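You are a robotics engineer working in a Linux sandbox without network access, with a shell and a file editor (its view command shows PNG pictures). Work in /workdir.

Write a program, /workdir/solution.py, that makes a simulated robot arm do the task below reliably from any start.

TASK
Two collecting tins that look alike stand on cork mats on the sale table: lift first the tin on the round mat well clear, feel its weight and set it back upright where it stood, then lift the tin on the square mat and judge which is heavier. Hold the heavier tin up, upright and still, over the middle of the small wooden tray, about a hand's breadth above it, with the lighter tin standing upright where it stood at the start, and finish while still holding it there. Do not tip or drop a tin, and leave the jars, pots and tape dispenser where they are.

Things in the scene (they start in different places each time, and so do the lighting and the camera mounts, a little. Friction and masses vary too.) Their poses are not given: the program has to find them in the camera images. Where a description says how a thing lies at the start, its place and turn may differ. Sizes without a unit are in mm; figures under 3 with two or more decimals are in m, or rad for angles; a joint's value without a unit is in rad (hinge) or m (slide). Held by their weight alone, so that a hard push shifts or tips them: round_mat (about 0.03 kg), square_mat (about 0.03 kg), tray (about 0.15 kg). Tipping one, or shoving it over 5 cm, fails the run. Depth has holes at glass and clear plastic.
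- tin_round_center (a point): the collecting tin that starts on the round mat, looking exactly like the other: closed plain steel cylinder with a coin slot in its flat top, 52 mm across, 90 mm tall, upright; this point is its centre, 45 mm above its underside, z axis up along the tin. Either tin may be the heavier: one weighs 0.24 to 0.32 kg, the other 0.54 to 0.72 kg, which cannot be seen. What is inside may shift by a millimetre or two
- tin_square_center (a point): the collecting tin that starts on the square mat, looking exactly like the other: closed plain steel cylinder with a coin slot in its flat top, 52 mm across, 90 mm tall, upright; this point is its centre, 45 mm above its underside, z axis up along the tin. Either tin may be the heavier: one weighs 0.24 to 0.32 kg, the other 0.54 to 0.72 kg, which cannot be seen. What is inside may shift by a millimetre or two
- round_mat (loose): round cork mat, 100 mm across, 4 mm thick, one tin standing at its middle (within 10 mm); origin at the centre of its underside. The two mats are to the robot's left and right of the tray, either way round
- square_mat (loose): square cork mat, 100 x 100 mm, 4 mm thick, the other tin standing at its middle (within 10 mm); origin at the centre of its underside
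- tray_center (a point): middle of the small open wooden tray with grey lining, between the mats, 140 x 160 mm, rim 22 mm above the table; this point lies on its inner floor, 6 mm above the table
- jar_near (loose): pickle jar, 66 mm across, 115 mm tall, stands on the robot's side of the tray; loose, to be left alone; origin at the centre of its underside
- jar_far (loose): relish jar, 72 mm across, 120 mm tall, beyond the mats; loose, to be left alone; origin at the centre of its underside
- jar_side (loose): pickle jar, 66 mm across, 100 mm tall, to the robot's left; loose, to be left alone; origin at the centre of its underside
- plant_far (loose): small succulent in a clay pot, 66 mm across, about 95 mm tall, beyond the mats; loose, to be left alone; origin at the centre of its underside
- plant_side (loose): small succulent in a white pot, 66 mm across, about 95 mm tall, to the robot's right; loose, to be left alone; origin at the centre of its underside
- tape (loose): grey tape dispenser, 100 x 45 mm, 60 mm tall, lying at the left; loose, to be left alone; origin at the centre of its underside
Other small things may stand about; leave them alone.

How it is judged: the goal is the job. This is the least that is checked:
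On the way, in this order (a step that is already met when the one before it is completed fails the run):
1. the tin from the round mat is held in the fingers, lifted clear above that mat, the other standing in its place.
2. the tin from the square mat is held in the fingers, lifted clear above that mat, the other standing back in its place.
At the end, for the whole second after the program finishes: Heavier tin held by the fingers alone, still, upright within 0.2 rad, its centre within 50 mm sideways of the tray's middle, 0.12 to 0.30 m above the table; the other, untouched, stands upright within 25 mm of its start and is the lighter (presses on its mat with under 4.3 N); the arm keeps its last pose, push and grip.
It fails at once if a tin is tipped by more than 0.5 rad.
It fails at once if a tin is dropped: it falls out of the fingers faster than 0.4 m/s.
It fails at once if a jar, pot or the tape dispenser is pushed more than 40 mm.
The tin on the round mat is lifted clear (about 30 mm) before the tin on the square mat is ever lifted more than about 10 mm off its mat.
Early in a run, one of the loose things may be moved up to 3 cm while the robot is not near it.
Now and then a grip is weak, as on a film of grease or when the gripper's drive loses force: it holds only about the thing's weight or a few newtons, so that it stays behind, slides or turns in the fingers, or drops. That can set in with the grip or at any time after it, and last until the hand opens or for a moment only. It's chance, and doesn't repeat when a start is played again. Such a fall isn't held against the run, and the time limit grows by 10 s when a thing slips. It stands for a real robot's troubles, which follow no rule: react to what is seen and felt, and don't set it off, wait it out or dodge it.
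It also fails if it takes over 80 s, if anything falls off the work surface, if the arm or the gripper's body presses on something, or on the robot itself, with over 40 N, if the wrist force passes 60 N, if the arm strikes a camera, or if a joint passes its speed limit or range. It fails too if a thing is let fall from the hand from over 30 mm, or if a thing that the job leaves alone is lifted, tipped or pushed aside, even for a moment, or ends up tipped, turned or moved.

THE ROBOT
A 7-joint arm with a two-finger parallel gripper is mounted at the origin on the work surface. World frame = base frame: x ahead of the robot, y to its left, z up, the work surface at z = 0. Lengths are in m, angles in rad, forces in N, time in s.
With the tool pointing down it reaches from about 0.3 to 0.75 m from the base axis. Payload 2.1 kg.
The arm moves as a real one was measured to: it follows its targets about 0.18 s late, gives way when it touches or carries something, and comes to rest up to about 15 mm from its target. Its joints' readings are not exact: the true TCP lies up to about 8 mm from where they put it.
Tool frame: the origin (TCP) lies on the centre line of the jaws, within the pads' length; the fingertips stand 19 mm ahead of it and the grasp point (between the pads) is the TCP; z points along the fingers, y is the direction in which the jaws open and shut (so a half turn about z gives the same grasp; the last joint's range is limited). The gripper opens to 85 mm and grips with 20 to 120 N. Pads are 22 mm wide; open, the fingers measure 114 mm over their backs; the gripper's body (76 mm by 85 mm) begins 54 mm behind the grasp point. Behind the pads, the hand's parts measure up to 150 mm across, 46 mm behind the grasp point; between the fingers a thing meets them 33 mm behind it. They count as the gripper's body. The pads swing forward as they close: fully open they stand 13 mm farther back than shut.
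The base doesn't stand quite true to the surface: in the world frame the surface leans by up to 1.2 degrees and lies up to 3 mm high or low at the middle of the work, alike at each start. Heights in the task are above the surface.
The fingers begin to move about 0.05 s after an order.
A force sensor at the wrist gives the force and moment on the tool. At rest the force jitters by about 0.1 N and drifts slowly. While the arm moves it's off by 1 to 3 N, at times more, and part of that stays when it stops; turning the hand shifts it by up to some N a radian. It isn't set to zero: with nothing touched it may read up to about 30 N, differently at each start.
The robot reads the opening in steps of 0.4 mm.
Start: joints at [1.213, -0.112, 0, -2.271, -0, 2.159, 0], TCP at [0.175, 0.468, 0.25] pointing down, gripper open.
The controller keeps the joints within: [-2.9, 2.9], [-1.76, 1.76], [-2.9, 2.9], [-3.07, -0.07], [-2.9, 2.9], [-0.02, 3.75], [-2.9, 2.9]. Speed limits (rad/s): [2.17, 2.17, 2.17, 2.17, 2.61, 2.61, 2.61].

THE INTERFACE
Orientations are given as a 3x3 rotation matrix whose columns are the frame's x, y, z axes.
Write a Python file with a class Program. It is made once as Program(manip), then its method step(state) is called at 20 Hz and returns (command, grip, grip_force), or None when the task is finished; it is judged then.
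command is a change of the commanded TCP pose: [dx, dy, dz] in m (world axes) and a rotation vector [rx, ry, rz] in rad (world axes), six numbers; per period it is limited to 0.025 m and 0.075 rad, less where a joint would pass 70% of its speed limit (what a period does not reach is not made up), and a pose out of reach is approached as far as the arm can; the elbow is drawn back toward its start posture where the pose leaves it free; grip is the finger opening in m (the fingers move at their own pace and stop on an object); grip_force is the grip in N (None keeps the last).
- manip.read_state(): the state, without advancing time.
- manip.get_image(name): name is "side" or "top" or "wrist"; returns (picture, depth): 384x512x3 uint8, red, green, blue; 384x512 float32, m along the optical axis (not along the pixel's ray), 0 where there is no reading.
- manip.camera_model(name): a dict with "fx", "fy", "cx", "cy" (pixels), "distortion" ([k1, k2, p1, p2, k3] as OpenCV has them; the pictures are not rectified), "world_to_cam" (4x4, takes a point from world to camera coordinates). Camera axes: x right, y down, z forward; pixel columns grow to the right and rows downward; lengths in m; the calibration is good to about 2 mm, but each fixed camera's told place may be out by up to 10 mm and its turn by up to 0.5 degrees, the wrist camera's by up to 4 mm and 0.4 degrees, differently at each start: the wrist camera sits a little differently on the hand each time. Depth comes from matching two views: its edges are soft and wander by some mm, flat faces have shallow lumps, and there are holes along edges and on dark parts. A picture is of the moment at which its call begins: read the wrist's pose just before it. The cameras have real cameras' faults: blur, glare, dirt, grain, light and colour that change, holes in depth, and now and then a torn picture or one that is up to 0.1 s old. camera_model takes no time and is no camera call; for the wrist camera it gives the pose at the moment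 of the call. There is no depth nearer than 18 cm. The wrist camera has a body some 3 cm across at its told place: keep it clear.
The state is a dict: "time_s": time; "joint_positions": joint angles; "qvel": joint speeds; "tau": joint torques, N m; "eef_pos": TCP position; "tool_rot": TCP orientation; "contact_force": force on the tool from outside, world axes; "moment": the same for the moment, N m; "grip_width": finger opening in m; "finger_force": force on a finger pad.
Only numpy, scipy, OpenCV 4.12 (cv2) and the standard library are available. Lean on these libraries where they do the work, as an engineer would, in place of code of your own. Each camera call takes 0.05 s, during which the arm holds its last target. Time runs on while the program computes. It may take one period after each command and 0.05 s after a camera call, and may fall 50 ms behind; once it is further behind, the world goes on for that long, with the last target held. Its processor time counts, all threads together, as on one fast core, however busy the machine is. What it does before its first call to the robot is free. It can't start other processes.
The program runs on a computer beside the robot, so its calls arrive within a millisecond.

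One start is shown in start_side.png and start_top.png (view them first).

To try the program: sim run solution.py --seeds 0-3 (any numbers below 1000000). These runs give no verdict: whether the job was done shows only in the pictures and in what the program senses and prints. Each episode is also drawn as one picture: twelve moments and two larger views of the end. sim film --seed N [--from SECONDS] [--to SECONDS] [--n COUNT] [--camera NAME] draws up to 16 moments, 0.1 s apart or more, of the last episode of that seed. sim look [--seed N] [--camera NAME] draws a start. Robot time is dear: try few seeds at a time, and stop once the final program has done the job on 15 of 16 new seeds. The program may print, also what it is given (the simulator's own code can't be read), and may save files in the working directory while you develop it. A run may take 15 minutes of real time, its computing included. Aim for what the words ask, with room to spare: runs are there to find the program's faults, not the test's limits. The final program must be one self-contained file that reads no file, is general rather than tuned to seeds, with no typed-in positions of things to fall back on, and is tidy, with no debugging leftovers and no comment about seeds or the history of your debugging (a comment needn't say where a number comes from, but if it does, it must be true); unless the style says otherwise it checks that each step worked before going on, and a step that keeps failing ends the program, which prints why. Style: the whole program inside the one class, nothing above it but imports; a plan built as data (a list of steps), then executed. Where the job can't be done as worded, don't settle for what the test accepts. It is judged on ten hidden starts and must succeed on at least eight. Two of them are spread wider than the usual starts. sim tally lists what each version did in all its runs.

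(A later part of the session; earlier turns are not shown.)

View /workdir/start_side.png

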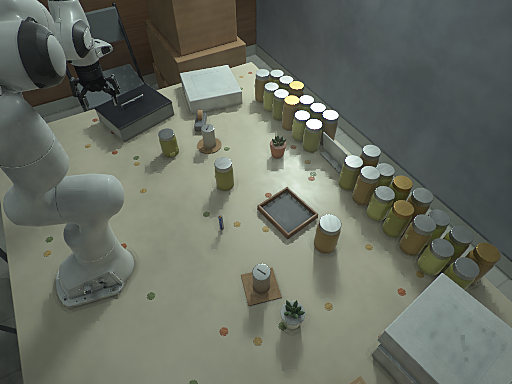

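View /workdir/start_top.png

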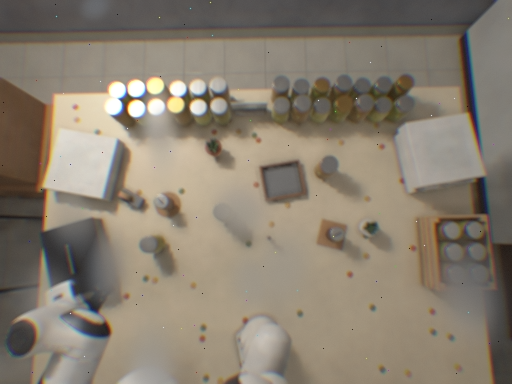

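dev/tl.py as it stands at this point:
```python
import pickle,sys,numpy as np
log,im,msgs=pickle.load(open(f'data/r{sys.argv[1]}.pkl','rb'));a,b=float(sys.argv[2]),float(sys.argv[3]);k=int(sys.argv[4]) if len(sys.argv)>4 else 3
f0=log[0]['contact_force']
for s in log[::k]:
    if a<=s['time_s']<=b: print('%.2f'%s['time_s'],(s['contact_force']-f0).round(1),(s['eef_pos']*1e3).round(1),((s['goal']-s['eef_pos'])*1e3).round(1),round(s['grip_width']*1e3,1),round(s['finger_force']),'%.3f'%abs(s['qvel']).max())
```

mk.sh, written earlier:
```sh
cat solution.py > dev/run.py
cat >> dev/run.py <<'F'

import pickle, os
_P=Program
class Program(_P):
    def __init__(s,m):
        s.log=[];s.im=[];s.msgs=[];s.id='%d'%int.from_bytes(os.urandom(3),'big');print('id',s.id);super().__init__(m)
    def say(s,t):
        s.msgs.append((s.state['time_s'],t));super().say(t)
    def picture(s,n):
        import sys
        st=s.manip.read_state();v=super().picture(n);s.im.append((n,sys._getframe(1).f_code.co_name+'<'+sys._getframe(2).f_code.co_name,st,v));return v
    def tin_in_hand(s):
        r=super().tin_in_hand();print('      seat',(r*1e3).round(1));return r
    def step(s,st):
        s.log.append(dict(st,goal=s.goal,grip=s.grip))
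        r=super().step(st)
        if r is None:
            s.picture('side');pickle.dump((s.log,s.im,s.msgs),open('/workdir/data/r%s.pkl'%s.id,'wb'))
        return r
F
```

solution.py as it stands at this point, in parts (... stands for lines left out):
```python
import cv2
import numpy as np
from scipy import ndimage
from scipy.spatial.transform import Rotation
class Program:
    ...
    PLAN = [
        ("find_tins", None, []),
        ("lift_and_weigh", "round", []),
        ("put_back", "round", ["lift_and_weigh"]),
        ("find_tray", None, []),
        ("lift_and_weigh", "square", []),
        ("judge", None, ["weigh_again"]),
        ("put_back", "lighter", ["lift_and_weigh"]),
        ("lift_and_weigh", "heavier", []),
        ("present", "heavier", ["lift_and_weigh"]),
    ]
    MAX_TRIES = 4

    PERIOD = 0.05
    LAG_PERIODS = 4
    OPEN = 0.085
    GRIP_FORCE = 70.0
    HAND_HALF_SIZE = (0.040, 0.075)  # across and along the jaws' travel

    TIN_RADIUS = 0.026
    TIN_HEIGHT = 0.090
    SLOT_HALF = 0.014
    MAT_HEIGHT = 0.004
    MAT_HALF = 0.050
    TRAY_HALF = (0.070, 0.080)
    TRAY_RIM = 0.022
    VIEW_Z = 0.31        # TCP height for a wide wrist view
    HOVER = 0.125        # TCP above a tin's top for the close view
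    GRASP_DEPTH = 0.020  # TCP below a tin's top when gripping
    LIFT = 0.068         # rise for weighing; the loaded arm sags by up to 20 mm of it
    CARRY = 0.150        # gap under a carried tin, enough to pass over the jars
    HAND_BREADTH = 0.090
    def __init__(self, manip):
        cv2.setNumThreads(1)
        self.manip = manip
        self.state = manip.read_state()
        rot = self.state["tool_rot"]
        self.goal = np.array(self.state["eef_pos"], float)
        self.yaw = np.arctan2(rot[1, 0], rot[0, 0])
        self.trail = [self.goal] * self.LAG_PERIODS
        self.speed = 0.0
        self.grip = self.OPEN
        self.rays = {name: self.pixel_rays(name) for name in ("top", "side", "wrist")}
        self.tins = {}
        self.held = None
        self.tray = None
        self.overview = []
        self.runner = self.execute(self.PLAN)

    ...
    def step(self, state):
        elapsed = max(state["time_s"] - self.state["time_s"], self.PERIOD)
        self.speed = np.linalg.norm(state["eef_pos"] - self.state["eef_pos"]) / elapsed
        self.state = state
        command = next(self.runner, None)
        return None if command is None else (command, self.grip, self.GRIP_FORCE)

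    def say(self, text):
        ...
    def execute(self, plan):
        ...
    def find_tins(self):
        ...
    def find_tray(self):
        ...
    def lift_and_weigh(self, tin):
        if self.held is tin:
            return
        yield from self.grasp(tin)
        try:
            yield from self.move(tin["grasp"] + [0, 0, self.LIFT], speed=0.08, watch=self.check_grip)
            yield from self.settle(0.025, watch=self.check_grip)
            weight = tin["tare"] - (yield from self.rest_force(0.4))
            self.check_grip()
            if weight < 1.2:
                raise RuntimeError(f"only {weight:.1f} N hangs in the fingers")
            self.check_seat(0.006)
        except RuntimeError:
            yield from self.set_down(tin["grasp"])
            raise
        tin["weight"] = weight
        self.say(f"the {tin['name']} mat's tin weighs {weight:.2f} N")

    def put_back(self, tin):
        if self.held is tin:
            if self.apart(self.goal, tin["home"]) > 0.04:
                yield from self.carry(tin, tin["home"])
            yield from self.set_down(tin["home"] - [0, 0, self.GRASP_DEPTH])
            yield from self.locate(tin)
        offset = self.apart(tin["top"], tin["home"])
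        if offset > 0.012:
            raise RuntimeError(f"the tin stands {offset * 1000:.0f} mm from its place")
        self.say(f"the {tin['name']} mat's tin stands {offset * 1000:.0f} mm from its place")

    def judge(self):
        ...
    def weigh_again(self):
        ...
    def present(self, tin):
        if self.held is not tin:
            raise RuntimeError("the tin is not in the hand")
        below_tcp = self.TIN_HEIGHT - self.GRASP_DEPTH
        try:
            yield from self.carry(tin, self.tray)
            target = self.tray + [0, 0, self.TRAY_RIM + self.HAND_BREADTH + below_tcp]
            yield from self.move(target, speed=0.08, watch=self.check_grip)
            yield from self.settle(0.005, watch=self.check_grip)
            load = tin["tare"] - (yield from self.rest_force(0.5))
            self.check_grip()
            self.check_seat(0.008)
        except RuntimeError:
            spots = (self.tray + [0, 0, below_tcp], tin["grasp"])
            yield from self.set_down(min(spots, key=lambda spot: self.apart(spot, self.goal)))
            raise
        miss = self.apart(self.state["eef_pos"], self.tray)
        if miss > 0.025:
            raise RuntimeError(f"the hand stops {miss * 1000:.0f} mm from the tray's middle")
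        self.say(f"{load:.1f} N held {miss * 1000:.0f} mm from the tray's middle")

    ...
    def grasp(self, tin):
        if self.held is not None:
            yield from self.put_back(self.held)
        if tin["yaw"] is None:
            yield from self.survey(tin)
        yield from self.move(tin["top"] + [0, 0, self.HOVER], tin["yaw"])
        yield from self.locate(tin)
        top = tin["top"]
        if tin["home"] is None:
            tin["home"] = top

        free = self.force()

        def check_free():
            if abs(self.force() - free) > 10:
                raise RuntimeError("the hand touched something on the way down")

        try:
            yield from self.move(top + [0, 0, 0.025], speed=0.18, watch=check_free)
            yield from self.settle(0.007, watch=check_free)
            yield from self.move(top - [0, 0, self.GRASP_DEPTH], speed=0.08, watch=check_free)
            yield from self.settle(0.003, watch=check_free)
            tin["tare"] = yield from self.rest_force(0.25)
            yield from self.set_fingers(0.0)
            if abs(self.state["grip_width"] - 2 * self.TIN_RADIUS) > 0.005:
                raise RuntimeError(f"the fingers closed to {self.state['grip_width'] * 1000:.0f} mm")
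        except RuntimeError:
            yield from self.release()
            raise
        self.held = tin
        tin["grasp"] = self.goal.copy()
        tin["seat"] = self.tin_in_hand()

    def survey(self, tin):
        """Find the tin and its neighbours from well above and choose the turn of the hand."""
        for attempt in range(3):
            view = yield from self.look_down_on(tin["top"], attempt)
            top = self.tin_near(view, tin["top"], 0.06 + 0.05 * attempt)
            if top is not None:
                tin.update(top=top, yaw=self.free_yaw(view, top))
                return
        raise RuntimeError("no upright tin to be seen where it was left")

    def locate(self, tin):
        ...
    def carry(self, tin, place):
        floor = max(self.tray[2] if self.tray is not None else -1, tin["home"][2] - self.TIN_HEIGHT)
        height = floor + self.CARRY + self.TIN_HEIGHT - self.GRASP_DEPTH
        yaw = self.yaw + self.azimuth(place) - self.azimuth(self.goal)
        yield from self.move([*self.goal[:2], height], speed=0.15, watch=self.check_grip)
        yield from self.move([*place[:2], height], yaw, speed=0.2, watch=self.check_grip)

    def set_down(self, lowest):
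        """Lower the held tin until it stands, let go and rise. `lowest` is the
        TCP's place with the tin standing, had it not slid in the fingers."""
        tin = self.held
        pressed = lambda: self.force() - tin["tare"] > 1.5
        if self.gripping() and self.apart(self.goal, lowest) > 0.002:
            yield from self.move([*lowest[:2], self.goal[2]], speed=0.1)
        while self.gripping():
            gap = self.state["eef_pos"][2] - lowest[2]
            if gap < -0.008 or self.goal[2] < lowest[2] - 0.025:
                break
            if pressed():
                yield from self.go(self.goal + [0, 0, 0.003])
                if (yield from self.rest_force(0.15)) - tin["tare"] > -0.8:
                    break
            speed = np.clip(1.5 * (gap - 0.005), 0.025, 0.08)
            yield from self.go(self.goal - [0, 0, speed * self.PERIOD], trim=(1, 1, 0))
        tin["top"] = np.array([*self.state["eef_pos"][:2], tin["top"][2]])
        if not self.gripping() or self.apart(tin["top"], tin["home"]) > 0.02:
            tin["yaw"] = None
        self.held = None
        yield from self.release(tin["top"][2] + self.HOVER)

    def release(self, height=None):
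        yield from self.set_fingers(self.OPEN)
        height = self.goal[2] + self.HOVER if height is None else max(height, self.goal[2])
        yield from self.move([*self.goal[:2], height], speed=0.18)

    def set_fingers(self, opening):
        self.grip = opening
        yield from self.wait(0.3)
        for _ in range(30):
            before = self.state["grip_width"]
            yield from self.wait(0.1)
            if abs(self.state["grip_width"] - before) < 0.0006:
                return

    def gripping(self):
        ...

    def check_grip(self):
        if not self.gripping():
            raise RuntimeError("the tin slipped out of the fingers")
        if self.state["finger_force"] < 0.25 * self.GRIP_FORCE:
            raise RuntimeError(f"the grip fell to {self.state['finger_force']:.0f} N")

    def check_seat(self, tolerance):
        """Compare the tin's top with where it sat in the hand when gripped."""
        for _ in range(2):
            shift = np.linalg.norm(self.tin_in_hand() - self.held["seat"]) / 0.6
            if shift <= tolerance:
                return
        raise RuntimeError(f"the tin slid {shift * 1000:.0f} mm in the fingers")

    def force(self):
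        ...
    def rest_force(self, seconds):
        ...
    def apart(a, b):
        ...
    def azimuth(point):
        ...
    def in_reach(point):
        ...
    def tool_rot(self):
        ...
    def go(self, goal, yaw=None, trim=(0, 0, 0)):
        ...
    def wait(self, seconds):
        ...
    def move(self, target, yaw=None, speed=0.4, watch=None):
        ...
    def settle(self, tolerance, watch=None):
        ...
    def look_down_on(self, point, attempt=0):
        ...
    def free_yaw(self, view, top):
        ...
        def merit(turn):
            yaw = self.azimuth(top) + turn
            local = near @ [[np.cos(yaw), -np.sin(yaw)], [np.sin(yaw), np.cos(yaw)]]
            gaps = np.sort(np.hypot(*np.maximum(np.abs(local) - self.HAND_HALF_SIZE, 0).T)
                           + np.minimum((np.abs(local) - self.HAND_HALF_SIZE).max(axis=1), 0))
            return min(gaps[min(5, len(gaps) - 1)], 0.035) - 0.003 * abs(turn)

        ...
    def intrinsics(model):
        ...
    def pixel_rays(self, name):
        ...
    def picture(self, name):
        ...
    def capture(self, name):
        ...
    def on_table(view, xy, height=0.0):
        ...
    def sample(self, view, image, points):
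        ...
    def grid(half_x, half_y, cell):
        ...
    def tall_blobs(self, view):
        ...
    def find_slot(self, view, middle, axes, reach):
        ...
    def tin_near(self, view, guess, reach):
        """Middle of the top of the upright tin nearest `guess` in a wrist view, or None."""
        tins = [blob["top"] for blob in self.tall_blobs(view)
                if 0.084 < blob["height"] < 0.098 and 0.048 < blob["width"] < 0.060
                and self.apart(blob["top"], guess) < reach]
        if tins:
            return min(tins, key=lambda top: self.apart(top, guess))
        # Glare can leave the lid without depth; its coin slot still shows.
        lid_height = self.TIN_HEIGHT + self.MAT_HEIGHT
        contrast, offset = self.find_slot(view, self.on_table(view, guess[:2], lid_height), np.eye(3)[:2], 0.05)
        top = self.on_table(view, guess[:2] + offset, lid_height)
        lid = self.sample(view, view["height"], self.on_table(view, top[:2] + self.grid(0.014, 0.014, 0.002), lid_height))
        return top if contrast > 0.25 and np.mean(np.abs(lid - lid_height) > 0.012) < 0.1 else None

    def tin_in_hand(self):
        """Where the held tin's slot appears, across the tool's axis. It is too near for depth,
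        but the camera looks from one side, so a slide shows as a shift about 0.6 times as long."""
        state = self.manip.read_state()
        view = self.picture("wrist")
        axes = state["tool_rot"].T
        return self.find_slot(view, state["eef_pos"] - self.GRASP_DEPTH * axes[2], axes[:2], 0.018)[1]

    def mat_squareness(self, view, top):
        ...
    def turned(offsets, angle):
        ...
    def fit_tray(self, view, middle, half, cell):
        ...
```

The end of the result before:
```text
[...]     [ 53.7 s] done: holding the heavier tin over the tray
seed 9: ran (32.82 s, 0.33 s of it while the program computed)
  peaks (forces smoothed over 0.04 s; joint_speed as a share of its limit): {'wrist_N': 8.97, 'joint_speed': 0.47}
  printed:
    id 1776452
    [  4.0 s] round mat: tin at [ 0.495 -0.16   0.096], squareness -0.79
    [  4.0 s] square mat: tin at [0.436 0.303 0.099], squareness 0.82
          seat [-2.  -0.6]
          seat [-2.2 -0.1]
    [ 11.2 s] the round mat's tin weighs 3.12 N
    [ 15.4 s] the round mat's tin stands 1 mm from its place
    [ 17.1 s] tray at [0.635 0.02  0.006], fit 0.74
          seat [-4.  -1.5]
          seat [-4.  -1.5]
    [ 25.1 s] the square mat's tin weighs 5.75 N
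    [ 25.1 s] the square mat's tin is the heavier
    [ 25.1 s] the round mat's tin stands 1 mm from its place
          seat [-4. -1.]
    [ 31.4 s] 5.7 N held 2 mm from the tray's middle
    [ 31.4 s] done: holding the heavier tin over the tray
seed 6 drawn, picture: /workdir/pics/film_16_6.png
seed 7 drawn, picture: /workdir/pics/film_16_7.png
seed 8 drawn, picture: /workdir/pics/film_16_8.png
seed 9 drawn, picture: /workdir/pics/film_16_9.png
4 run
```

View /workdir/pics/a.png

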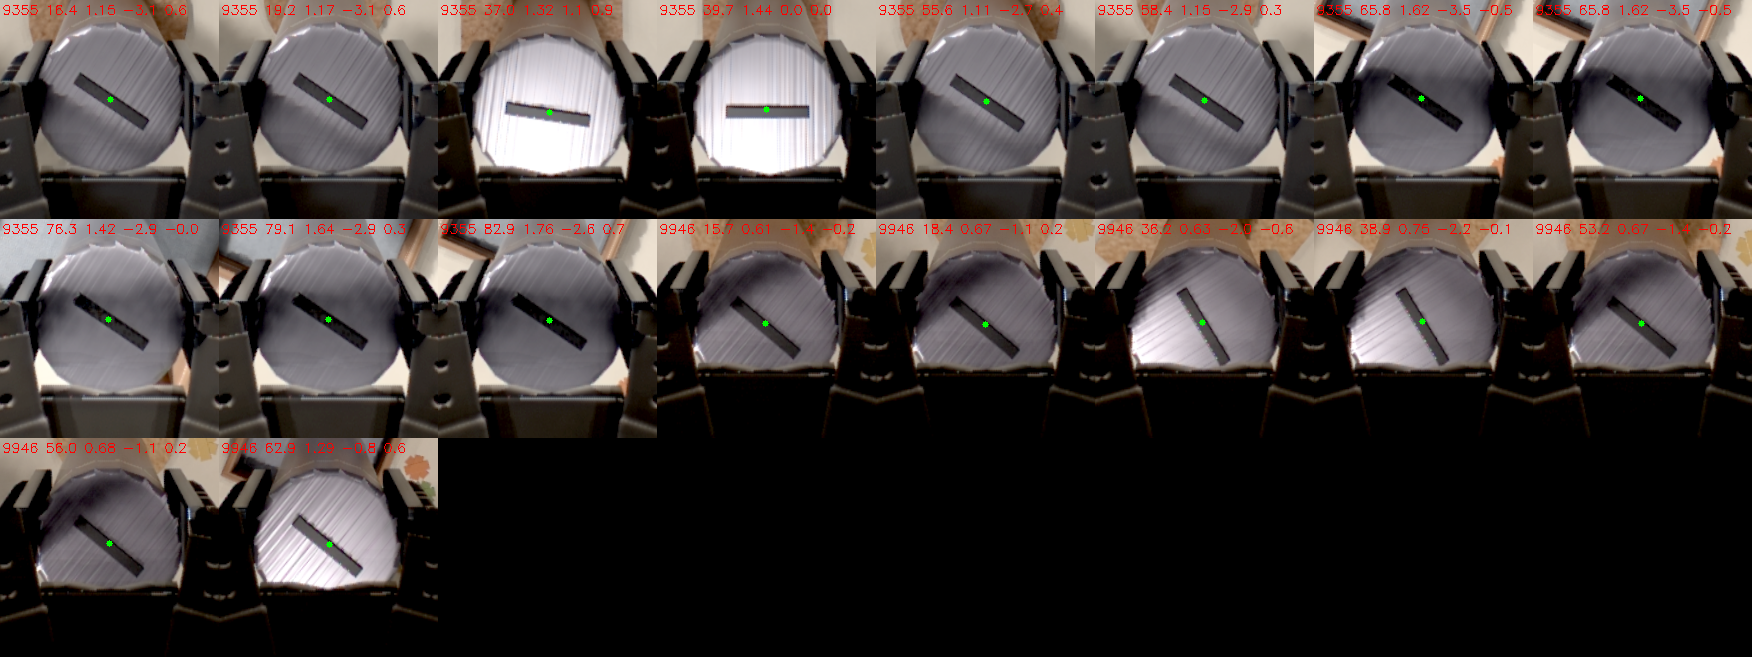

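```bash
cd /workdir; python3 dev/tl.py 14878504 9.5 14 1; python3 dev/tl.py 14242614 10.5 17 2
```

View /workdir/pics/film_16_8.png

View /workdir/pics/film_16_7.png

```text
9.51 [-2.1  3.6 -0.7] [509.2 237.5 128.2] [ 2.5  0.8 -3.9] 84.9 0 0.149
9.56 [-1.9  3.3 -0.7] [509.4 237.5 125.4] [ 2.3  0.7 -1.1] 84.9 0 0.087
9.61 [-1.6  3.2 -0.4] [509.5 237.6 123.9] [2.1 0.7 0.4] 84.9 0 0.040
9.66 [-1.8  3.  -0.2] [509.7 237.6 123.6] [2.  0.7 0.8] 84.9 0 0.027
9.71 [-1.7  3.   0.3] [509.9 237.6 123.6] [1.8 0.6 0.6] 84.9 0 0.025
9.76 [-1.6  3.1  0.6] [510.  237.7 123.6] [1.7 0.6 0.1] 84.9 0 0.025
9.81 [-1.6  3.   0.3] [510.  237.7 123.6] [ 1.6  0.5 -0.9] 84.9 0 0.026
9.86 [-1.7  3.1  0.2] [510.1 237.8 123.7] [ 1.5  0.5 -2.8] 84.9 0 0.026
9.91 [-1.8  3.   0.4] [510.2 237.8 123.7] [ 1.5  0.5 -5.5] 84.9 0 0.026
9.96 [-1.6  3.1  0.5] [510.4 237.8 123.7] [ 1.3  0.5 -8.8] 84.9 0 0.027
10.01 [-1.8  3.1  0.5] [510.6 237.8 123.4] [  1.    0.4 -12.3] 84.9 0 0.041
10.06 [-1.9  3.1  0.6] [511.  237.9 122.7] [  0.7   0.4 -15.2] 84.9 0 0.068
10.11 [-2.1  3.2  0.9] [511.3 238.  121.1] [  0.4   0.3 -17.4] 84.9 0 0.096
10.16 [-1.9  3.1  0.6] [511.7 238.1 118.7] [  0.    0.1 -18.8] 84.9 0 0.121
10.21 [-1.8  3.   0.4] [512.  238.2 115.6] [ -0.3   0.  -19.4] 84.9 0 0.143
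10.26 [-1.2  3.2  0.6] [512.2 238.3 111.9] [ -0.5  -0.1 -19.5] 84.9 0 0.162
10.31 [-1.4  3.4  0.4] [512.3 238.4 107.8] [ -0.7  -0.2 -19. ] 84.9 0 0.172
10.36 [-1.7  3.3  0.2] [512.5 238.5 103.5] [ -0.8  -0.3 -18. ] 84.9 0 0.178
10.41 [-1.6  3.6  0.2] [512.5 238.5  99.2] [ -0.8  -0.3 -16.4] 84.9 0 0.173
10.46 [-1.8  3.3 -0.1] [512.5 238.6  95. ] [ -0.8  -0.3 -14.1] 84.9 0 0.165
10.51 [-1.8  3.2 -0.2] [512.5 238.6  91.1] [ -0.8  -0.4 -11.2] 84.9 0 0.151
10.56 [-1.9  3.1 -0.2] [512.5 238.6  87.7] [-0.8 -0.4 -8.3] 84.9 0 0.127
10.61 [-1.5  3.5  0. ] [512.4 238.6  84.9] [-0.8 -0.4 -5.6] 84.9 0 0.098
10.66 [-1.7  3.3  0.1] [512.4 238.6  82.9] [-0.7 -0.3 -3.6] 84.9 0 0.066
10.71 [-1.7  3.  -0.1] [512.4 238.6  81.6] [-0.7 -0.3 -2.3] 84.9 0 0.037
10.76 [-1.7  3.  -0.1] [512.4 238.6  81.1] [-0.8 -0.3 -1.7] 84.9 0 0.017
10.81 [-1.8  3.   0.3] [512.5 238.6  81. ] [-0.8 -0.3 -1.7] 84.9 0 0.015
10.86 [-1.6  3.  -0. ] [512.6 238.6  81. ] [-0.9 -0.4 -1.7] 84.9 0 0.015
10.91 [-1.6  3.   0.3] [512.6 238.6  81. ] [-1.  -0.4 -1.7] 84.9 0 0.015
10.96 [-1.5  3.   0.3] [512.7 238.6  81. ] [-1.  -0.4 -1.7] 84.9 0 0.015
11.01 [-1.6  3.1  0.2] [512.7 238.6  81. ] [-1.  -0.4 -1.7] 84.9 0 0.014
11.06 [-1.6  3.   0.2] [512.7 238.6  81. ] [-1.1 -0.3 -1.7] 84.9 0 0.015
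11.11 [-1.6  3.   0.2] [512.7 238.6  81. ] [-1.1 -0.3 -1.7] 84.9 0 0.014
11.16 [-1.6  3.1  0.2] [512.8 238.5  81. ] [-1.1 -0.3 -1.7] 84.9 0 0.014
11.21 [-1.7  3.1  0.1] [512.8 238.5  81. ] [-1.1 -0.2 -1.7] 84.9 0 0.013
11.26 [-1.6  3.1  0.1] [512.8 238.5  81. ] [-1.1 -0.2 -1.7] 79.4 0 0.014
11.31 [-1.7  3.1  0.3] [512.8 238.4  81. ] [-1.1 -0.2 -1.7] 72.8 0 0.013
11.36 [-1.6  2.9 -0. ] [512.8 238.4  81. ] [-1.2 -0.2 -1.7] 65.9 0 0.013
11.41 [-2.4  6.1  4.7] [512.8 238.7  81.1] [-1.2 -0.5 -1.8] 58.6 2 0.042
11.46 [-7.1 -3.6 33.5] [512.9 240.1  81.8] [-1.2 -1.9 -2.5] 51.2 63 0.083
11.51 [-0.2  4.1 -4.1] [513.3 240.2  82.8] [-1.7 -2.  -3.5] 50.9 74 0.017
11.56 [-1.7  3.3 -0.7] [513.1 240.1  82.3] [-1.4 -1.8 -3. ] 50.9 74 0.011
11.66 [-1.6  2.9  2. ] [513.2 239.8  82.3] [-1.5 -1.6 -2.9] 50.9 73 0.022
11.71 [-1.4  3.2  0.1] [513.4 239.4  82.3] [-1.7 -1.2 -2.4] 51.6 42 0.014
11.76 [-2.   4.2  0.1] [513.5 239.1  82.3] [-1.8 -0.9 -1.3] 51.6 6 0.007
11.81 [-2.1  3.4  1. ] [513.5 239.   82.3] [-1.9 -0.8 -2.6] 51.6 9 0.007
11.86 [-1.9  3.   1.5] [513.6 239.   82.3] [-1.9 -0.8 -3.8] 51.2 16 0.009
11.91 [-2.   2.9  2.2] [513.6 238.8  82.3] [-2.  -0.6 -5.1] 50.9 25 0.015
11.96 [-2.   3.4  2.2] [513.7 238.6  82.3] [-2.1 -0.4 -2.1] 50.9 27 0.007
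12.01 [-2.1  3.1  2.2] [513.7 238.7  82.3] [-2.1 -0.4 -2.1] 50.9 28 0.009
12.06 [-2.   3.2  2.1] [513.7 238.7  82.2] [-2.  -0.4 -2.1] 50.9 28 0.010
12.11 [-2.   3.2  2.3] [513.7 238.7  82.2] [-2.  -0.4 -2.1] 50.9 28 0.010
12.16 [-2.2  3.2  2.4] [513.7 238.7  82.2] [-2.  -0.4 -2.1] 50.9 28 0.010
12.21 [-2.   3.3  2.4] [513.7 238.7  82.2] [-2.  -0.4 -2.1] 50.9 28 0.008
12.26 [-2.   3.2  2.6] [513.7 238.7  82.2] [-2.  -0.4 -2.1] 50.9 28 0.010
12.31 [-1.9  3.1  0.3] [513.5 238.6  82.1] [-1.9 -0.4 -1.9] 56.7 0 0.011
12.36 [-1.7  3.   0.2] [513.4 238.4  82. ] [-1.8 -0.2 -1.8] 63.7 0 0.012
12.41 [-1.8  2.8  0.1] [513.5 238.2  81.9] [-1.8  0.  -1.7] 71.0 0 0.011
12.46 [-1.6  3.   0.2] [513.5 238.   81.9] [-1.9  0.2 -1.7] 77.6 0 0.011
12.51 [-1.7  3.   0.3] [513.6 237.9  81.9] [-1.9  0.4 -1.7] 83.8 0 0.008
12.56 [-1.7  3.1  0.1] [513.7 237.8  81.9] [-2.   0.5 -1.7] 84.9 0 0.008
12.61 [-1.8  2.9  0.2] [513.7 237.7  81.9] [-2.   0.6 -1.7] 84.9 0 0.007
12.66 [-1.8  3.   0.1] [513.7 237.6  81.9] [-2.   0.6 -1.7] 84.9 0 0.008
12.71 [-1.7  3.   0.1] [513.7 237.6  81.9] [-2.   0.6 -1.7] 84.9 0 0.007
12.76 [-1.6  3.   0.2] [513.7 237.6  81.9] [-2.   0.6 -1.5] 84.9 0 0.008
12.81 [-1.7  3.   0.1] [513.7 237.7  81.9] [-2.   0.6 -0.5] 84.9 0 0.008
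12.86 [-1.6  2.9  0.2] [513.7 237.7  81.9] [-2.   0.5  1.9] 84.9 0 0.009
12.91 [-1.6  3.1  0. ] [513.6 237.8  81.9] [-2.   0.5  6.2] 84.9 0 0.009
12.96 [-1.6  3.  -0.1] [513.6 237.9  81.9] [-1.9  0.3 12.2] 84.9 0 0.009
13.01 [-1.7  2.7 -0.7] [513.7 238.1  82.3] [-2.   0.1 19.3] 84.9 0 0.027
13.06 [-1.5  2.9 -1.1] [514.1 238.5  83.7] [-2.5 -0.3 26.2] 84.9 0 0.073
13.11 [-1.4  3.3 -1.4] [514.6 238.8  86.4] [-2.9 -0.6 31.9] 84.9 0 0.143
13.16 [-1.   3.2 -1.2] [514.8 239.   90.8] [-3.1 -0.8 36. ] 84.9 0 0.217
13.21 [-2.   3.  -1.8] [514.7 239.   96.9] [-3.  -0.8 38.4] 84.9 0 0.285
13.26 [-1.4  3.5 -1.1] [514.5 239.  104.5] [-2.8 -0.7 39.3] 84.9 0 0.338
13.31 [-1.4  3.9 -0.2] [514.1 238.8 113.1] [-2.4 -0.5 39.2] 84.9 0 0.377
13.36 [-1.7  3.4 -0.8] [513.5 238.5 122.4] [-1.8 -0.2 38.3] 84.9 0 0.396
13.41 [-1.9  2.9  0. ] [512.8 238.1 132. ] [-1.1  0.1 37.2] 84.9 0 0.400
13.46 [-2.   3.1 -0. ] [512.  237.7 141.6] [-0.3  0.5 36. ] 84.9 0 0.394
13.51 [-1.2  2.4 -0. ] [511.2 237.3 151.2] [ 0.5  0.9 35. ] 84.9 0 0.396
13.56 [-1.3  2.6  0. ] [510.4 237.  160.5] [ 1.2  1.3 34.1] 84.9 0 0.395
13.61 [-1.4  3.1  0.2] [509.8 236.7 169.6] [ 1.9  1.6 33.3] 84.9 0 0.396
13.66 [-1.9  3.3  0.1] [509.4 236.4 178.4] [ 2.3  1.8 32. ] 84.9 0 0.395
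13.71 [-2.   3.2 -0.5] [509.  236.3 186.9] [ 2.6  2.  29.5] 84.9 0 0.388
13.76 [-1.7  3.5  0.4] [508.9 236.2 195.2] [ 2.8  2.  25.5] 84.9 0 0.368
13.81 [-1.1  3.3  0.7] [508.8 236.2 202.8] [ 2.8  2.  20.3] 84.9 0 0.330
13.86 [-1.8  2.9  1.3] [508.9 236.2 209.5] [ 2.8  2.  14.6] 84.9 0 0.276
13.91 [-1.5  3.6  1.1] [509.  236.3 215. ] [2.7 1.9 9.3] 84.9 0 0.210
13.96 [-2.  3.  1.] [509.1 236.5 219. ] [2.6 1.8 5.3] 84.9 0 0.142
10.51 [-0.6 -2.5  0.1] [ 591.3 -220.2   78.2] [-0.   0.1 -0.6] 84.9 0 0.015
10.61 [-0.5 -2.5  0.2] [ 591.3 -220.1   77.7] [ 0.   0.1 -0. ] 84.9 0 0.010
10.71 [-0.6 -2.5  0.3] [ 591.3 -220.1   77.6] [0.  0.1 0. ] 84.9 0 0.010
10.81 [-0.6 -2.5  0.1] [ 591.3 -220.2   77.6] [0.  0.1 0. ] 84.9 0 0.009
10.91 [-0.5 -2.5  0.2] [ 591.3 -220.2   77.6] [-0.   0.1  0. ] 84.9 0 0.010
11.01 [-0.4 -2.5  0.2] [ 591.3 -220.2   77.6] [-0.   0.1  0. ] 79.4 0 0.008
11.11 [-0.5 -2.6 -0. ] [ 591.3 -220.2   77.6] [-0.   0.2  0. ] 65.9 0 0.007
11.21 [-9.2 -1.3 36.9] [ 592.  -218.8   77.8] [-0.7 -1.2 -0.2] 51.2 54 0.064
11.31 [-1.4 -1.8  2.9] [ 592.4 -218.9   78.3] [-1.1 -1.2 -0.7] 50.9 75 0.007
11.46 [-0.8 -1.7  2.4] [ 592.4 -218.9   78.4] [-1.1 -1.1 -0.1] 50.9 75 0.003
11.56 [-0.8 -1.7  2.7] [ 592.4 -218.9   78.4] [-1.1 -1.1  2.8] 50.9 75 0.005
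11.66 [-0.5 -1.6  1.5] [ 592.4 -219.    78.4] [-1.1 -1.1  8.8] 50.9 75 0.007
11.76 [-0.2 -1.8 -2. ] [ 592.4 -219.    78.5] [-1.1 -1.  16.1] 50.9 74 0.009
11.86 [-0.3 -2.2 -5.9] [ 592.4 -219.3   78.7] [-1.1 -0.7 23.5] 50.9 74 0.010
11.96 [-0.2 -2.4 -7.1] [ 591.9 -220.4   79.3] [-0.6  0.4 30.5] 50.9 74 0.039
12.06 [-0.4 -2.6 -7.4] [ 591.2 -221.5   82.5] [ 0.1  1.4 34.8] 50.9 74 0.099
12.16 [-0.4 -2.5 -6.8] [ 590.7 -222.    88.9] [ 0.6  1.9 36. ] 50.9 74 0.141
12.26 [-0.3 -2.6 -6.5] [ 590.6 -221.8   97.3] [ 0.7  1.8 35.2] 50.9 74 0.162
12.36 [-0.3 -2.7 -6.5] [ 590.6 -221.1  106.2] [ 0.7  1.  33.3] 50.9 74 0.162
12.46 [-0.6 -2.7 -6. ] [ 590.4 -220.2  114.6] [ 0.9  0.1 29.5] 50.9 74 0.144
12.56 [-0.6 -2.5 -6.1] [ 590.1 -219.5  121.5] [ 1.2 -0.6 24. ] 50.9 74 0.107
12.66 [-0.4 -2.1 -5.9] [ 589.9 -219.   126. ] [ 1.4 -1.  19.7] 50.9 74 0.056
12.76 [-0.4 -2.3 -5.8] [ 589.7 -218.9  127.6] [ 1.6 -1.2 18. ] 50.9 74 0.013
12.86 [-0.3 -2.4 -6.1] [ 589.5 -218.9  127.6] [ 1.8 -1.2 18.1] 50.9 74 0.006
12.96 [-0.3 -2.4 -6.2] [ 589.4 -218.9  127.6] [ 1.9 -1.1 18.1] 50.9 74 0.005
13.06 [-0.4 -2.4 -6.4] [ 589.3 -219.   127.5] [ 2.  -1.1 18.1] 50.9 74 0.005
13.16 [-0.3 -2.4 -6.4] [ 589.3 -219.   127.5] [ 2.  -1.1 18.1] 50.9 74 0.003
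13.26 [-0.4 -2.4 -6.3] [ 589.3 -219.   127.5] [ 2.  -1.1 18.1] 50.9 74 0.003
13.41 [-0.3 -2.4 -6.3] [ 589.3 -219.   127.5] [ 2.  -1.1 14.8] 50.9 74 0.003
13.51 [-0.4 -2.3 -6.2] [ 589.3 -219.   127.5] [ 2.  -1.1  8.1] 50.9 74 0.004
13.61 [-0.2 -2.4 -5.9] [ 588.9 -218.9  126.5] [ 2.4 -1.2  2.4] 50.9 74 0.036
13.71 [-0.7 -2.7 -6. ] [ 587.8 -218.6  122.8] [ 3.5 -1.4 -0.4] 50.9 74 0.080
13.81 [-0.3 -2.7 -5.7] [ 586.9 -218.4  116.9] [ 4.4 -1.6 -0.3] 50.9 74 0.118
13.91 [-0.4 -2.5 -6.5] [ 586.8 -218.6  109.8] [ 4.5 -1.5  1.9] 50.9 74 0.131
14.01 [-0.6 -2.6 -6.8] [ 586.9 -218.7  102.9] [ 4.4 -1.3  5. ] 50.9 74 0.118
14.11 [-0.3 -2.6 -6.8] [ 587.1 -218.8   97.1] [ 4.2 -1.3  8. ] 50.9 74 0.091
14.21 [-0.9 -2.7 -6.4] [ 587.2 -218.8   92.9] [ 4.1 -1.3  9.7] 50.9 74 0.064
14.31 [-0.6 -2.5 -6.4] [ 587.4 -218.7   90.1] [ 3.9 -1.3 10. ] 50.9 74 0.046
14.41 [-0.3 -2.5 -6.2] [ 587.7 -218.7   88. ] [ 3.6 -1.4  9.6] 50.9 74 0.041
14.51 [-0.5 -2.6 -6.2] [ 587.8 -218.7   86.1] [ 3.5 -1.4  9. ] 50.9 74 0.040
14.61 [-0.6 -2.4 -6.7] [ 588.  -218.7   84. ] [ 3.3 -1.3  8.6] 50.9 74 0.048
14.71 [-0.6 -2.7 -6.2] [ 588.5 -218.9   81.7] [ 2.8 -1.1  8.5] 50.9 74 0.059
14.81 [-0.6 -2.4 -6.2] [ 589.1 -219.2   79.2] [ 2.2 -0.8  8.4] 50.9 74 0.065
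14.91 [-0.1 -2.6 -5.1] [ 590.4 -219.6   78.9] [ 0.9 -0.4  6.2] 50.9 74 0.032
15.01 [-2.6 -1.6  1.5] [ 591.2 -219.9   78.6] [ 0.1 -0.1  4. ] 50.9 74 0.021
15.11 [-1.  -2.4 -2.5] [ 591.7 -220.1   78.6] [-0.4  0.   1.5] 50.9 74 0.007
15.21 [-2.6 -1.6  0.9] [ 591.8 -220.1   78.5] [-0.5  0.  -0.9] 50.9 74 0.001
15.31 [-2.8 -1.5  2.1] [ 591.7 -220.1   78.5] [-0.4  0.  -3.4] 50.9 74 0.002
15.41 [-3.2 -1.4  2.7] [ 591.7 -220.1   78.5] [-0.4  0.1 -0.4] 50.9 75 0.003
15.51 [-3.  -1.5  2.1] [ 591.8 -220.1   78.5] [-0.5  0.  -0.4] 50.9 75 0.002
15.61 [-3.  -1.4  2. ] [ 591.8 -220.1   78.5] [-0.5  0.1 -0.4] 50.9 75 0.001
15.71 [-0.6 -2.2 -0.3] [ 592.  -220.2   77.9] [-0.7  0.2  0.2] 56.7 0 0.071
15.81 [-0.5 -2.5 -0.2] [ 593.6 -221.1   77.3] [-2.3  1.1  0.8] 71.0 0 0.035
15.91 [-0.6 -2.3  0.2] [ 594.4 -221.7   77.1] [-3.1  1.6  1. ] 83.8 0 0.016
16.01 [-0.7 -2.4  0.1] [ 594.8 -222.    77.3] [-3.5  1.9  0.8] 84.9 0 0.006
16.11 [-0.7 -2.4  0.2] [ 595.  -222.    77.4] [-3.7  2.   0.7] 84.9 0 0.003
16.21 [-0.7 -2.5  0.1] [ 595.1 -222.    77.5] [-3.8  2.   1.8] 84.9 0 0.001
16.31 [-0.7 -2.4 -0.1] [ 595.1 -222.    77.5] [-3.8  1.9  8.5] 84.9 0 0.002
16.41 [-0.7 -2.6 -0.6] [ 595.8 -222.1   78.1] [-4.5  2.1 21.4] 84.9 0 0.031
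16.51 [-0.5 -2.4 -0.8] [ 598.  -222.8   82. ] [-6.7  2.7 34.3] 84.9 0 0.093
16.61 [-0.1 -2.6 -1.5] [ 599.6 -223.2   92. ] [-8.3  3.1 41.4] 84.9 0 0.223
16.71 [-0.1 -2.5 -0.6] [ 599.9 -223.   107.9] [-8.6  3.  42.4] 84.9 0 0.316
16.81 [ 0.4 -2.3  0.2] [ 599.2 -222.5  127. ] [-7.9  2.4 40.4] 84.9 0 0.355
16.91 [-0.8 -2.7  0.4] [ 597.4 -221.7  146.6] [-6.1  1.6 37.8] 84.9 0 0.350
```

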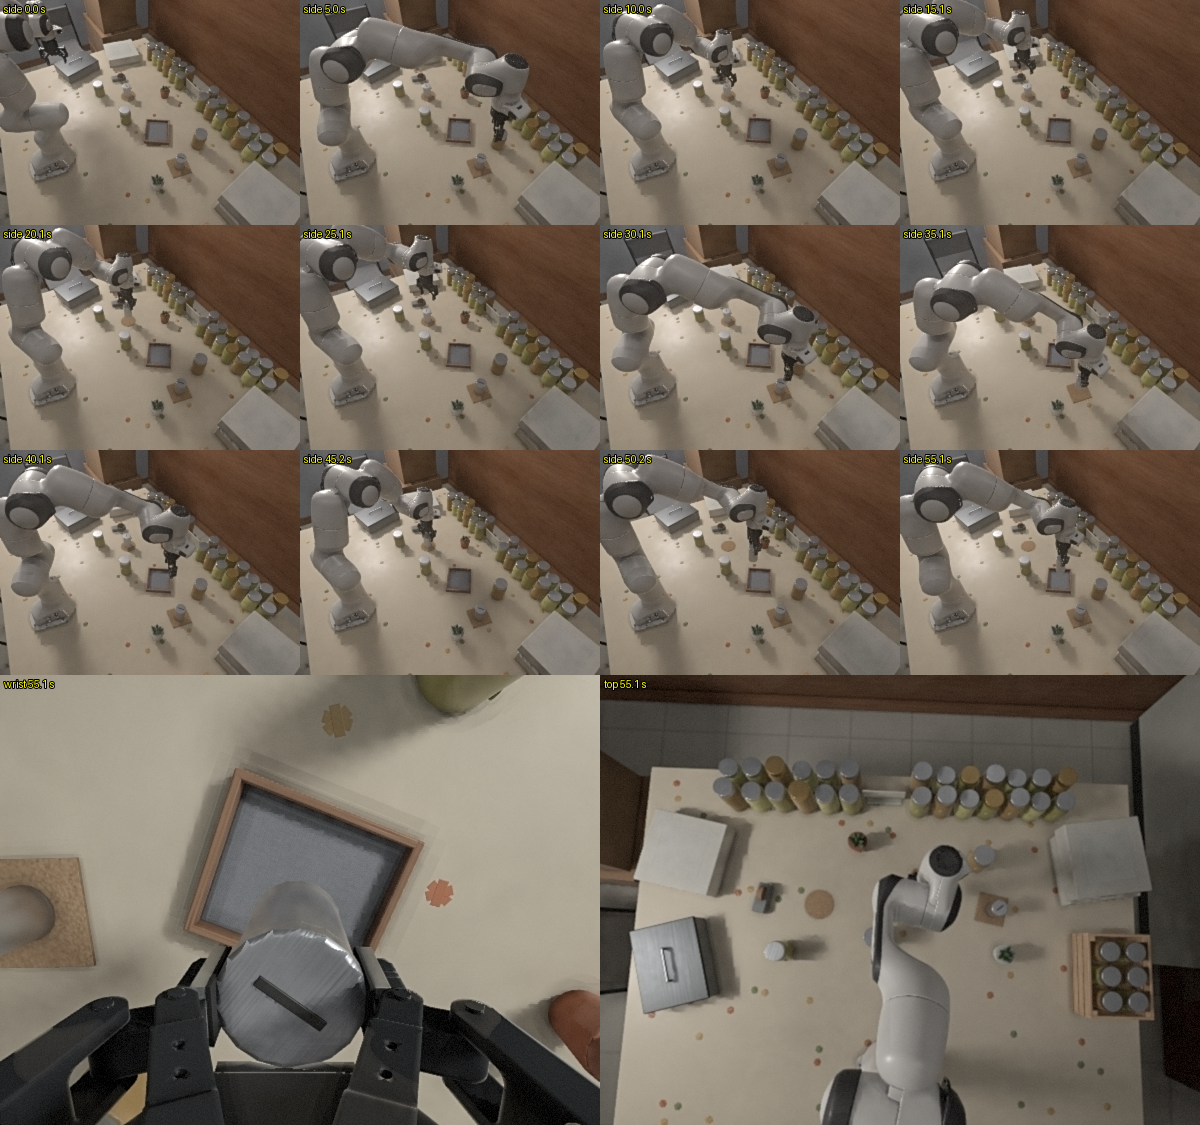

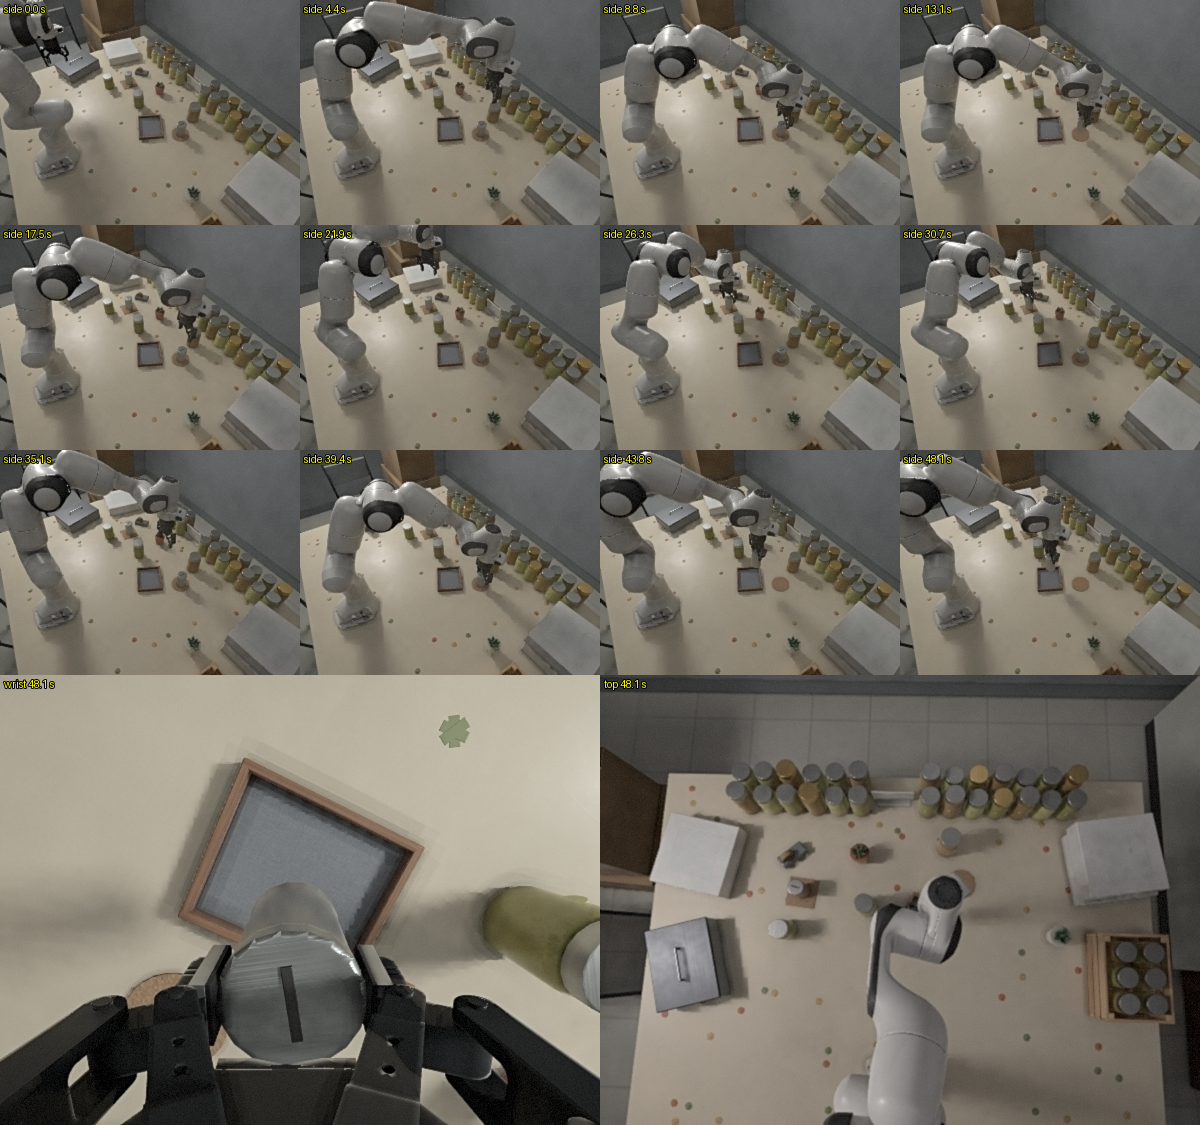

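```bash
cd /workdir; python3 - <<'E'
s=open('solution.py').read()
def between(a,b,new):
    global s
    i=s.index(a);j=s.index(b,i);s=s[:i]+new+s[j:]
def rep(a,b):
    global s
    assert a in s,a
    s=s.replace(a,b)
rep('''    GRIP_FORCE = 70.0
''','''    TOUCH_FORCE, HOLD_FORCE, RESCUE_FORCE = 25.0, 70.0, 110.0
''')
rep('''        self.grip = self.OPEN
        self.rays''','''        self.grip, self.squeeze = self.OPEN, self.TOUCH_FORCE
        self.rays''')
rep('(command, self.grip, self.GRIP_FORCE)','(command, self.grip, self.squeeze)')
rep('0.25 * self.GRIP_FORCE','0.5 * self.HOLD_FORCE')
rep('''        self.grip = opening
''','''        self.grip, self.squeeze = opening, self.TOUCH_FORCE
''')
rep('''        self.held = tin
        tin["grasp"]''','''        self.squeeze = self.HOLD_FORCE
        yield from self.wait(0.3)
        self.held = tin
        tin["grasp"]''')
rep('''        except RuntimeError:
            yield from self.set_down(tin["grasp"])''','''        except RuntimeError:
            self.squeeze = self.RESCUE_FORCE
            yield from self.set_down(tin["grasp"])''')
rep('''            spots = (self.tray''','''            self.squeeze = self.RESCUE_FORCE
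            spots = (self.tray''')
rep('self.check_seat(0.006)','self.check_seat()');rep('self.check_seat(0.008)','self.check_seat()')
rep('def check_seat(self, tolerance)','def check_seat(self)');rep('shift <= tolerance','shift <= 0.005')
rep('''            yield from self.move([*lowest[:2], self.goal[2]], speed=0.1)
''','''            for command in self.move([*lowest[:2], self.goal[2]], speed=0.15):
                yield command
                if not self.gripping():
                    break
''')
rep('speed * self.PERIOD], trim=(1, 1, 0))','speed * self.PERIOD], trim=(1, 1, 0) if gap > 0.003 else 0)')
rep('''        yield from self.move([*self.goal[:2], height], speed=0.18)

    def set_f''','''        yield from self.move([*self.goal[:2], height], speed=0.12)

    def set_f''')
rep('''            if top is not None:
                tin.update(''','''            others = [other["top"] for other in self.tins.values() if other is not tin]
            if top is not None and all(self.apart(top, other) > 0.04 for other in others):
                tin.update(''')
rep('''            if self.apart(self.goal, tin["home"]) > 0.04:
                yield from self.carry(tin, tin["home"])
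            yield from self.set_down(tin["home"] - [0, 0, self.GRASP_DEPTH])
''','''            home = tin["home"] - [0, 0, self.GRASP_DEPTH]
            try:
                if self.apart(self.goal, home) > 0.04:
                    yield from self.carry(tin, home)
            except RuntimeError:
                yield from self.rescue(tin["grasp"], home)
                raise
            yield from self.set_down(home)
''')
rep('''            self.squeeze = self.RESCUE_FORCE
            yield from self.set_down(tin["grasp"])''','''            yield from self.rescue(tin["grasp"])''')
between('''            self.squeeze = self.RESCUE_FORCE
            spots''','''            raise
        miss''','''            yield from self.rescue(tin["grasp"], self.tray + [0, 0, below_tcp])
''')
rep('''    def set_down(self''','''    def rescue(self, *spots):
        """The grip is failing: squeeze harder and stand the tin on the nearest safe spot."""
        self.squeeze = self.RESCUE_FORCE
        yield from self.set_down(min(spots, key=lambda spot: self.apart(spot, self.goal)))

    def set_down(self''')
between('''        floor = max(self.tray''','''        yaw = self.yaw +''','''        height = tin["grasp"][2] + self.CARRY
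''')
between('''        tins = [blob["top"] for blob''','''    def tin_in_hand''','''        blobs = [blob for blob in self.tall_blobs(view)
                 if 0.084 < blob["height"] < 0.098 and 0.048 < blob["width"] < 0.060
                 and self.apart(blob["top"], guess) < reach]
        level = np.eye(3)[:2]
        if blobs:
            top = min(blobs, key=lambda blob: self.apart(blob["top"], guess))["top"]
            contrast, offset = self.find_slot(view, top, level, 0.006)
            return top + offset @ level if contrast > 0.3 else top
        # Glare can leave the lid without depth; its coin slot still shows.
        height = self.TIN_HEIGHT + self.MAT_HEIGHT
        contrast, offset = self.find_slot(view, self.on_table(view, guess[:2], height), level, 0.05)
        lid = self.on_table(view, guess[:2] + offset + self.grid(0.014, 0.014, 0.002), height)
        misfit = np.abs(self.sample(view, view["height"], lid) - height)
        glare = np.isnan(misfit) & (self.sample(view, view["colour"], lid).max(axis=2) > 180)
        return lid.mean(axis=(0, 1)) if contrast > 0.3 and np.mean(glare | (misfit < 0.008)) > 0.6 else None

''')
rep('''            yaw = self.azimuth(top) + turn
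            local = near @ [[np.cos(yaw), -np.sin(yaw)], [np.sin(yaw), np.cos(yaw)]]
            gaps = np.sort(np.hypot(*np.maximum(np.abs(local) - self.HAND_HALF_SIZE, 0).T)
                           + np.minimum((np.abs(local) - self.HAND_HALF_SIZE).max(axis=1), 0))
''','''            gaps = np.sort((np.abs(self.turned(near, self.azimuth(top) + turn)) - self.HAND_HALF_SIZE).max(axis=1))
''')
open('solution.py','w').write(s)
E
sh dev/mk.sh
mkinj(){ cp dev/run.py dev/$1.py; cat >> dev/$1.py <<F
_Q=Program
class Program(_Q):
    n=0;done=False
    def step(s,st):
        r=super().step(st)
        if r is None: return r
        if not s.done and s.held is not None and ($2):
            s.done=True;s.n=$3;print('INJECT',st['time_s'])
        if s.n>0:
            s.n-=1;return r[0],.056,r[2]
        return r
F
}
mkinj injA "st['eef_pos'][2]>s.held['grasp'][2]+.045" 5
mkinj injB "s.tray is not None and s.apart(st['eef_pos'],s.tray)<.02" 5
mkinj injC "st['eef_pos'][2]>s.held['grasp'][2]+.005" 5
sim run dev/injA.py --seeds 9; sim run dev/injB.py --seeds 9;  sim run dev/injC.py --seeds 6
```

```text
seed 9: ran (48.08 s, 0.23 s of it while the program computed)
  peaks (forces smoothed over 0.04 s; joint_speed as a share of its limit): {'wrist_N': 7.01, 'joint_speed': 0.55}
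  printed:
    id 5794501
    [  8.1 s] round mat: tin at [ 0.495 -0.159  0.096], squareness -0.80
    [  8.1 s] square mat: tin at [0.436 0.302 0.098], squareness 0.87
          seat [-2.9 -0.8]
    INJECT 16.025
    [ 18.2 s] lift_and_weigh(round) failed: the grip fell to 0 N
          seat [-2.9 -0.8]
          seat [-1.9 -0.5]
    [ 25.7 s] the round mat's tin weighs 3.25 N
    [ 30.6 s] the round mat's tin stands 1 mm from its place
    [ 32.2 s] tray at [0.636 0.019 0.006], fit 0.73
          seat [-4.  -1.5]
          seat [-4.  -1.5]
    [ 40.3 s] the square mat's tin weighs 5.90 N
    [ 40.3 s] the square mat's tin is the heavier
    [ 40.3 s] the round mat's tin stands 1 mm from its place
          seat [-4.  -1.5]
    [ 46.7 s] 5.7 N held 2 mm from the tray's middle
    [ 46.7 s] done: holding the heavier tin over the tray
seed 9 drawn, picture: /workdir/pics/film_17_9.png
1 run
seed 9: ran (66.7 s, 0.85 s of it while the program computed)
  peaks (forces smoothed over 0.04 s; joint_speed as a share of its limit): {'wrist_N': 8.11, 'joint_speed': 0.55}
  printed:
    id 5234297
    [  8.1 s] round mat: tin at [ 0.496 -0.16   0.096], squareness -0.78
    [  8.1 s] square mat: tin at [0.436 0.303 0.098], squareness 0.86
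          seat [-2.4 -0.6]
    [ 17.9 s] lift_and_weigh(round) failed: the grip fell to 5 N
          seat [-1.8 -1. ]
          seat [-1.8 -1. ]
    [ 24.1 s] the round mat's tin weighs 3.08 N
    [ 28.9 s] the round mat's tin stands 2 mm from its place
    [ 30.5 s] tray at [0.637 0.02  0.006], fit 0.73
          seat [-4.  -1.5]
    [ 39.8 s] lift_and_weigh(square) failed: the grip fell to 3 N
          seat [-1.5 -1.5]
          seat [-1.5 -1.5]
    [ 46.0 s] the square mat's tin weighs 5.76 N
    [ 46.0 s] the square mat's tin is the heavier
    [ 46.0 s] the round mat's tin stands 2 mm from its place
    INJECT 49.075
    [ 50.6 s] present(heavier) failed: the grip fell to 0 N
    [ 54.0 s] lift_and_weigh(heavier) failed: no upright tin to be seen where it was left
    [ 57.8 s] lift_and_weigh(heavier) failed: no upright tin to be seen where it was left
    [ 61.6 s] lift_and_weigh(heavier) failed: no upright tin to be seen where it was left
    [ 65.3 s] lift_and_weigh(heavier) failed: no upright tin to be seen where it was left
    [ 65.3 s] giving up: lift_and_weigh(heavier) failed 4 times
seed 9 drawn, picture: /workdir/pics/film_18_9.png
1 run
seed 6: ran (54.15 s, 0.4 s of it while the program computed)
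  peaks (forces smoothed over 0.04 s; joint_speed as a share of its limit): {'wrist_N': 23.63, 'joint_speed': 0.54}
  printed:
    id 12300348
    [  4.3 s] round mat: tin at [0.482 0.233 0.101], squareness -0.84
    [  4.3 s] square mat: tin at [ 0.479 -0.27   0.097], squareness 0.47
          seat [-6.  -0.3]
    INJECT 11.9
    [ 14.3 s] lift_and_weigh(round) failed: the grip fell to 0 N
          seat [-4.6 -0.2]
          seat [-4.1 -0.1]
    [ 21.8 s] the round mat's tin weighs 2.97 N
    [ 26.6 s] the round mat's tin stands 1 mm from its place
    [ 28.4 s] tray at [0.693 0.059 0.011], fit 0.73
          seat [-3.8  0. ]
    [ 39.0 s] lift_and_weigh(square) failed: the grip fell to 33 N
          seat [-2.6 -0.7]
          seat [-3.2  0.1]
    [ 46.4 s] the square mat's tin weighs 6.89 N
    [ 46.4 s] the square mat's tin is the heavier
    [ 46.4 s] the round mat's tin stands 1 mm from its place
          seat [-2.3 -1.1]
    [ 52.8 s] 6.7 N held 1 mm from the tray's middle
    [ 52.8 s] done: holding the heavier tin over the tray
seed 6 drawn, picture: /workdir/pics/film_19_6.png
1 run
```

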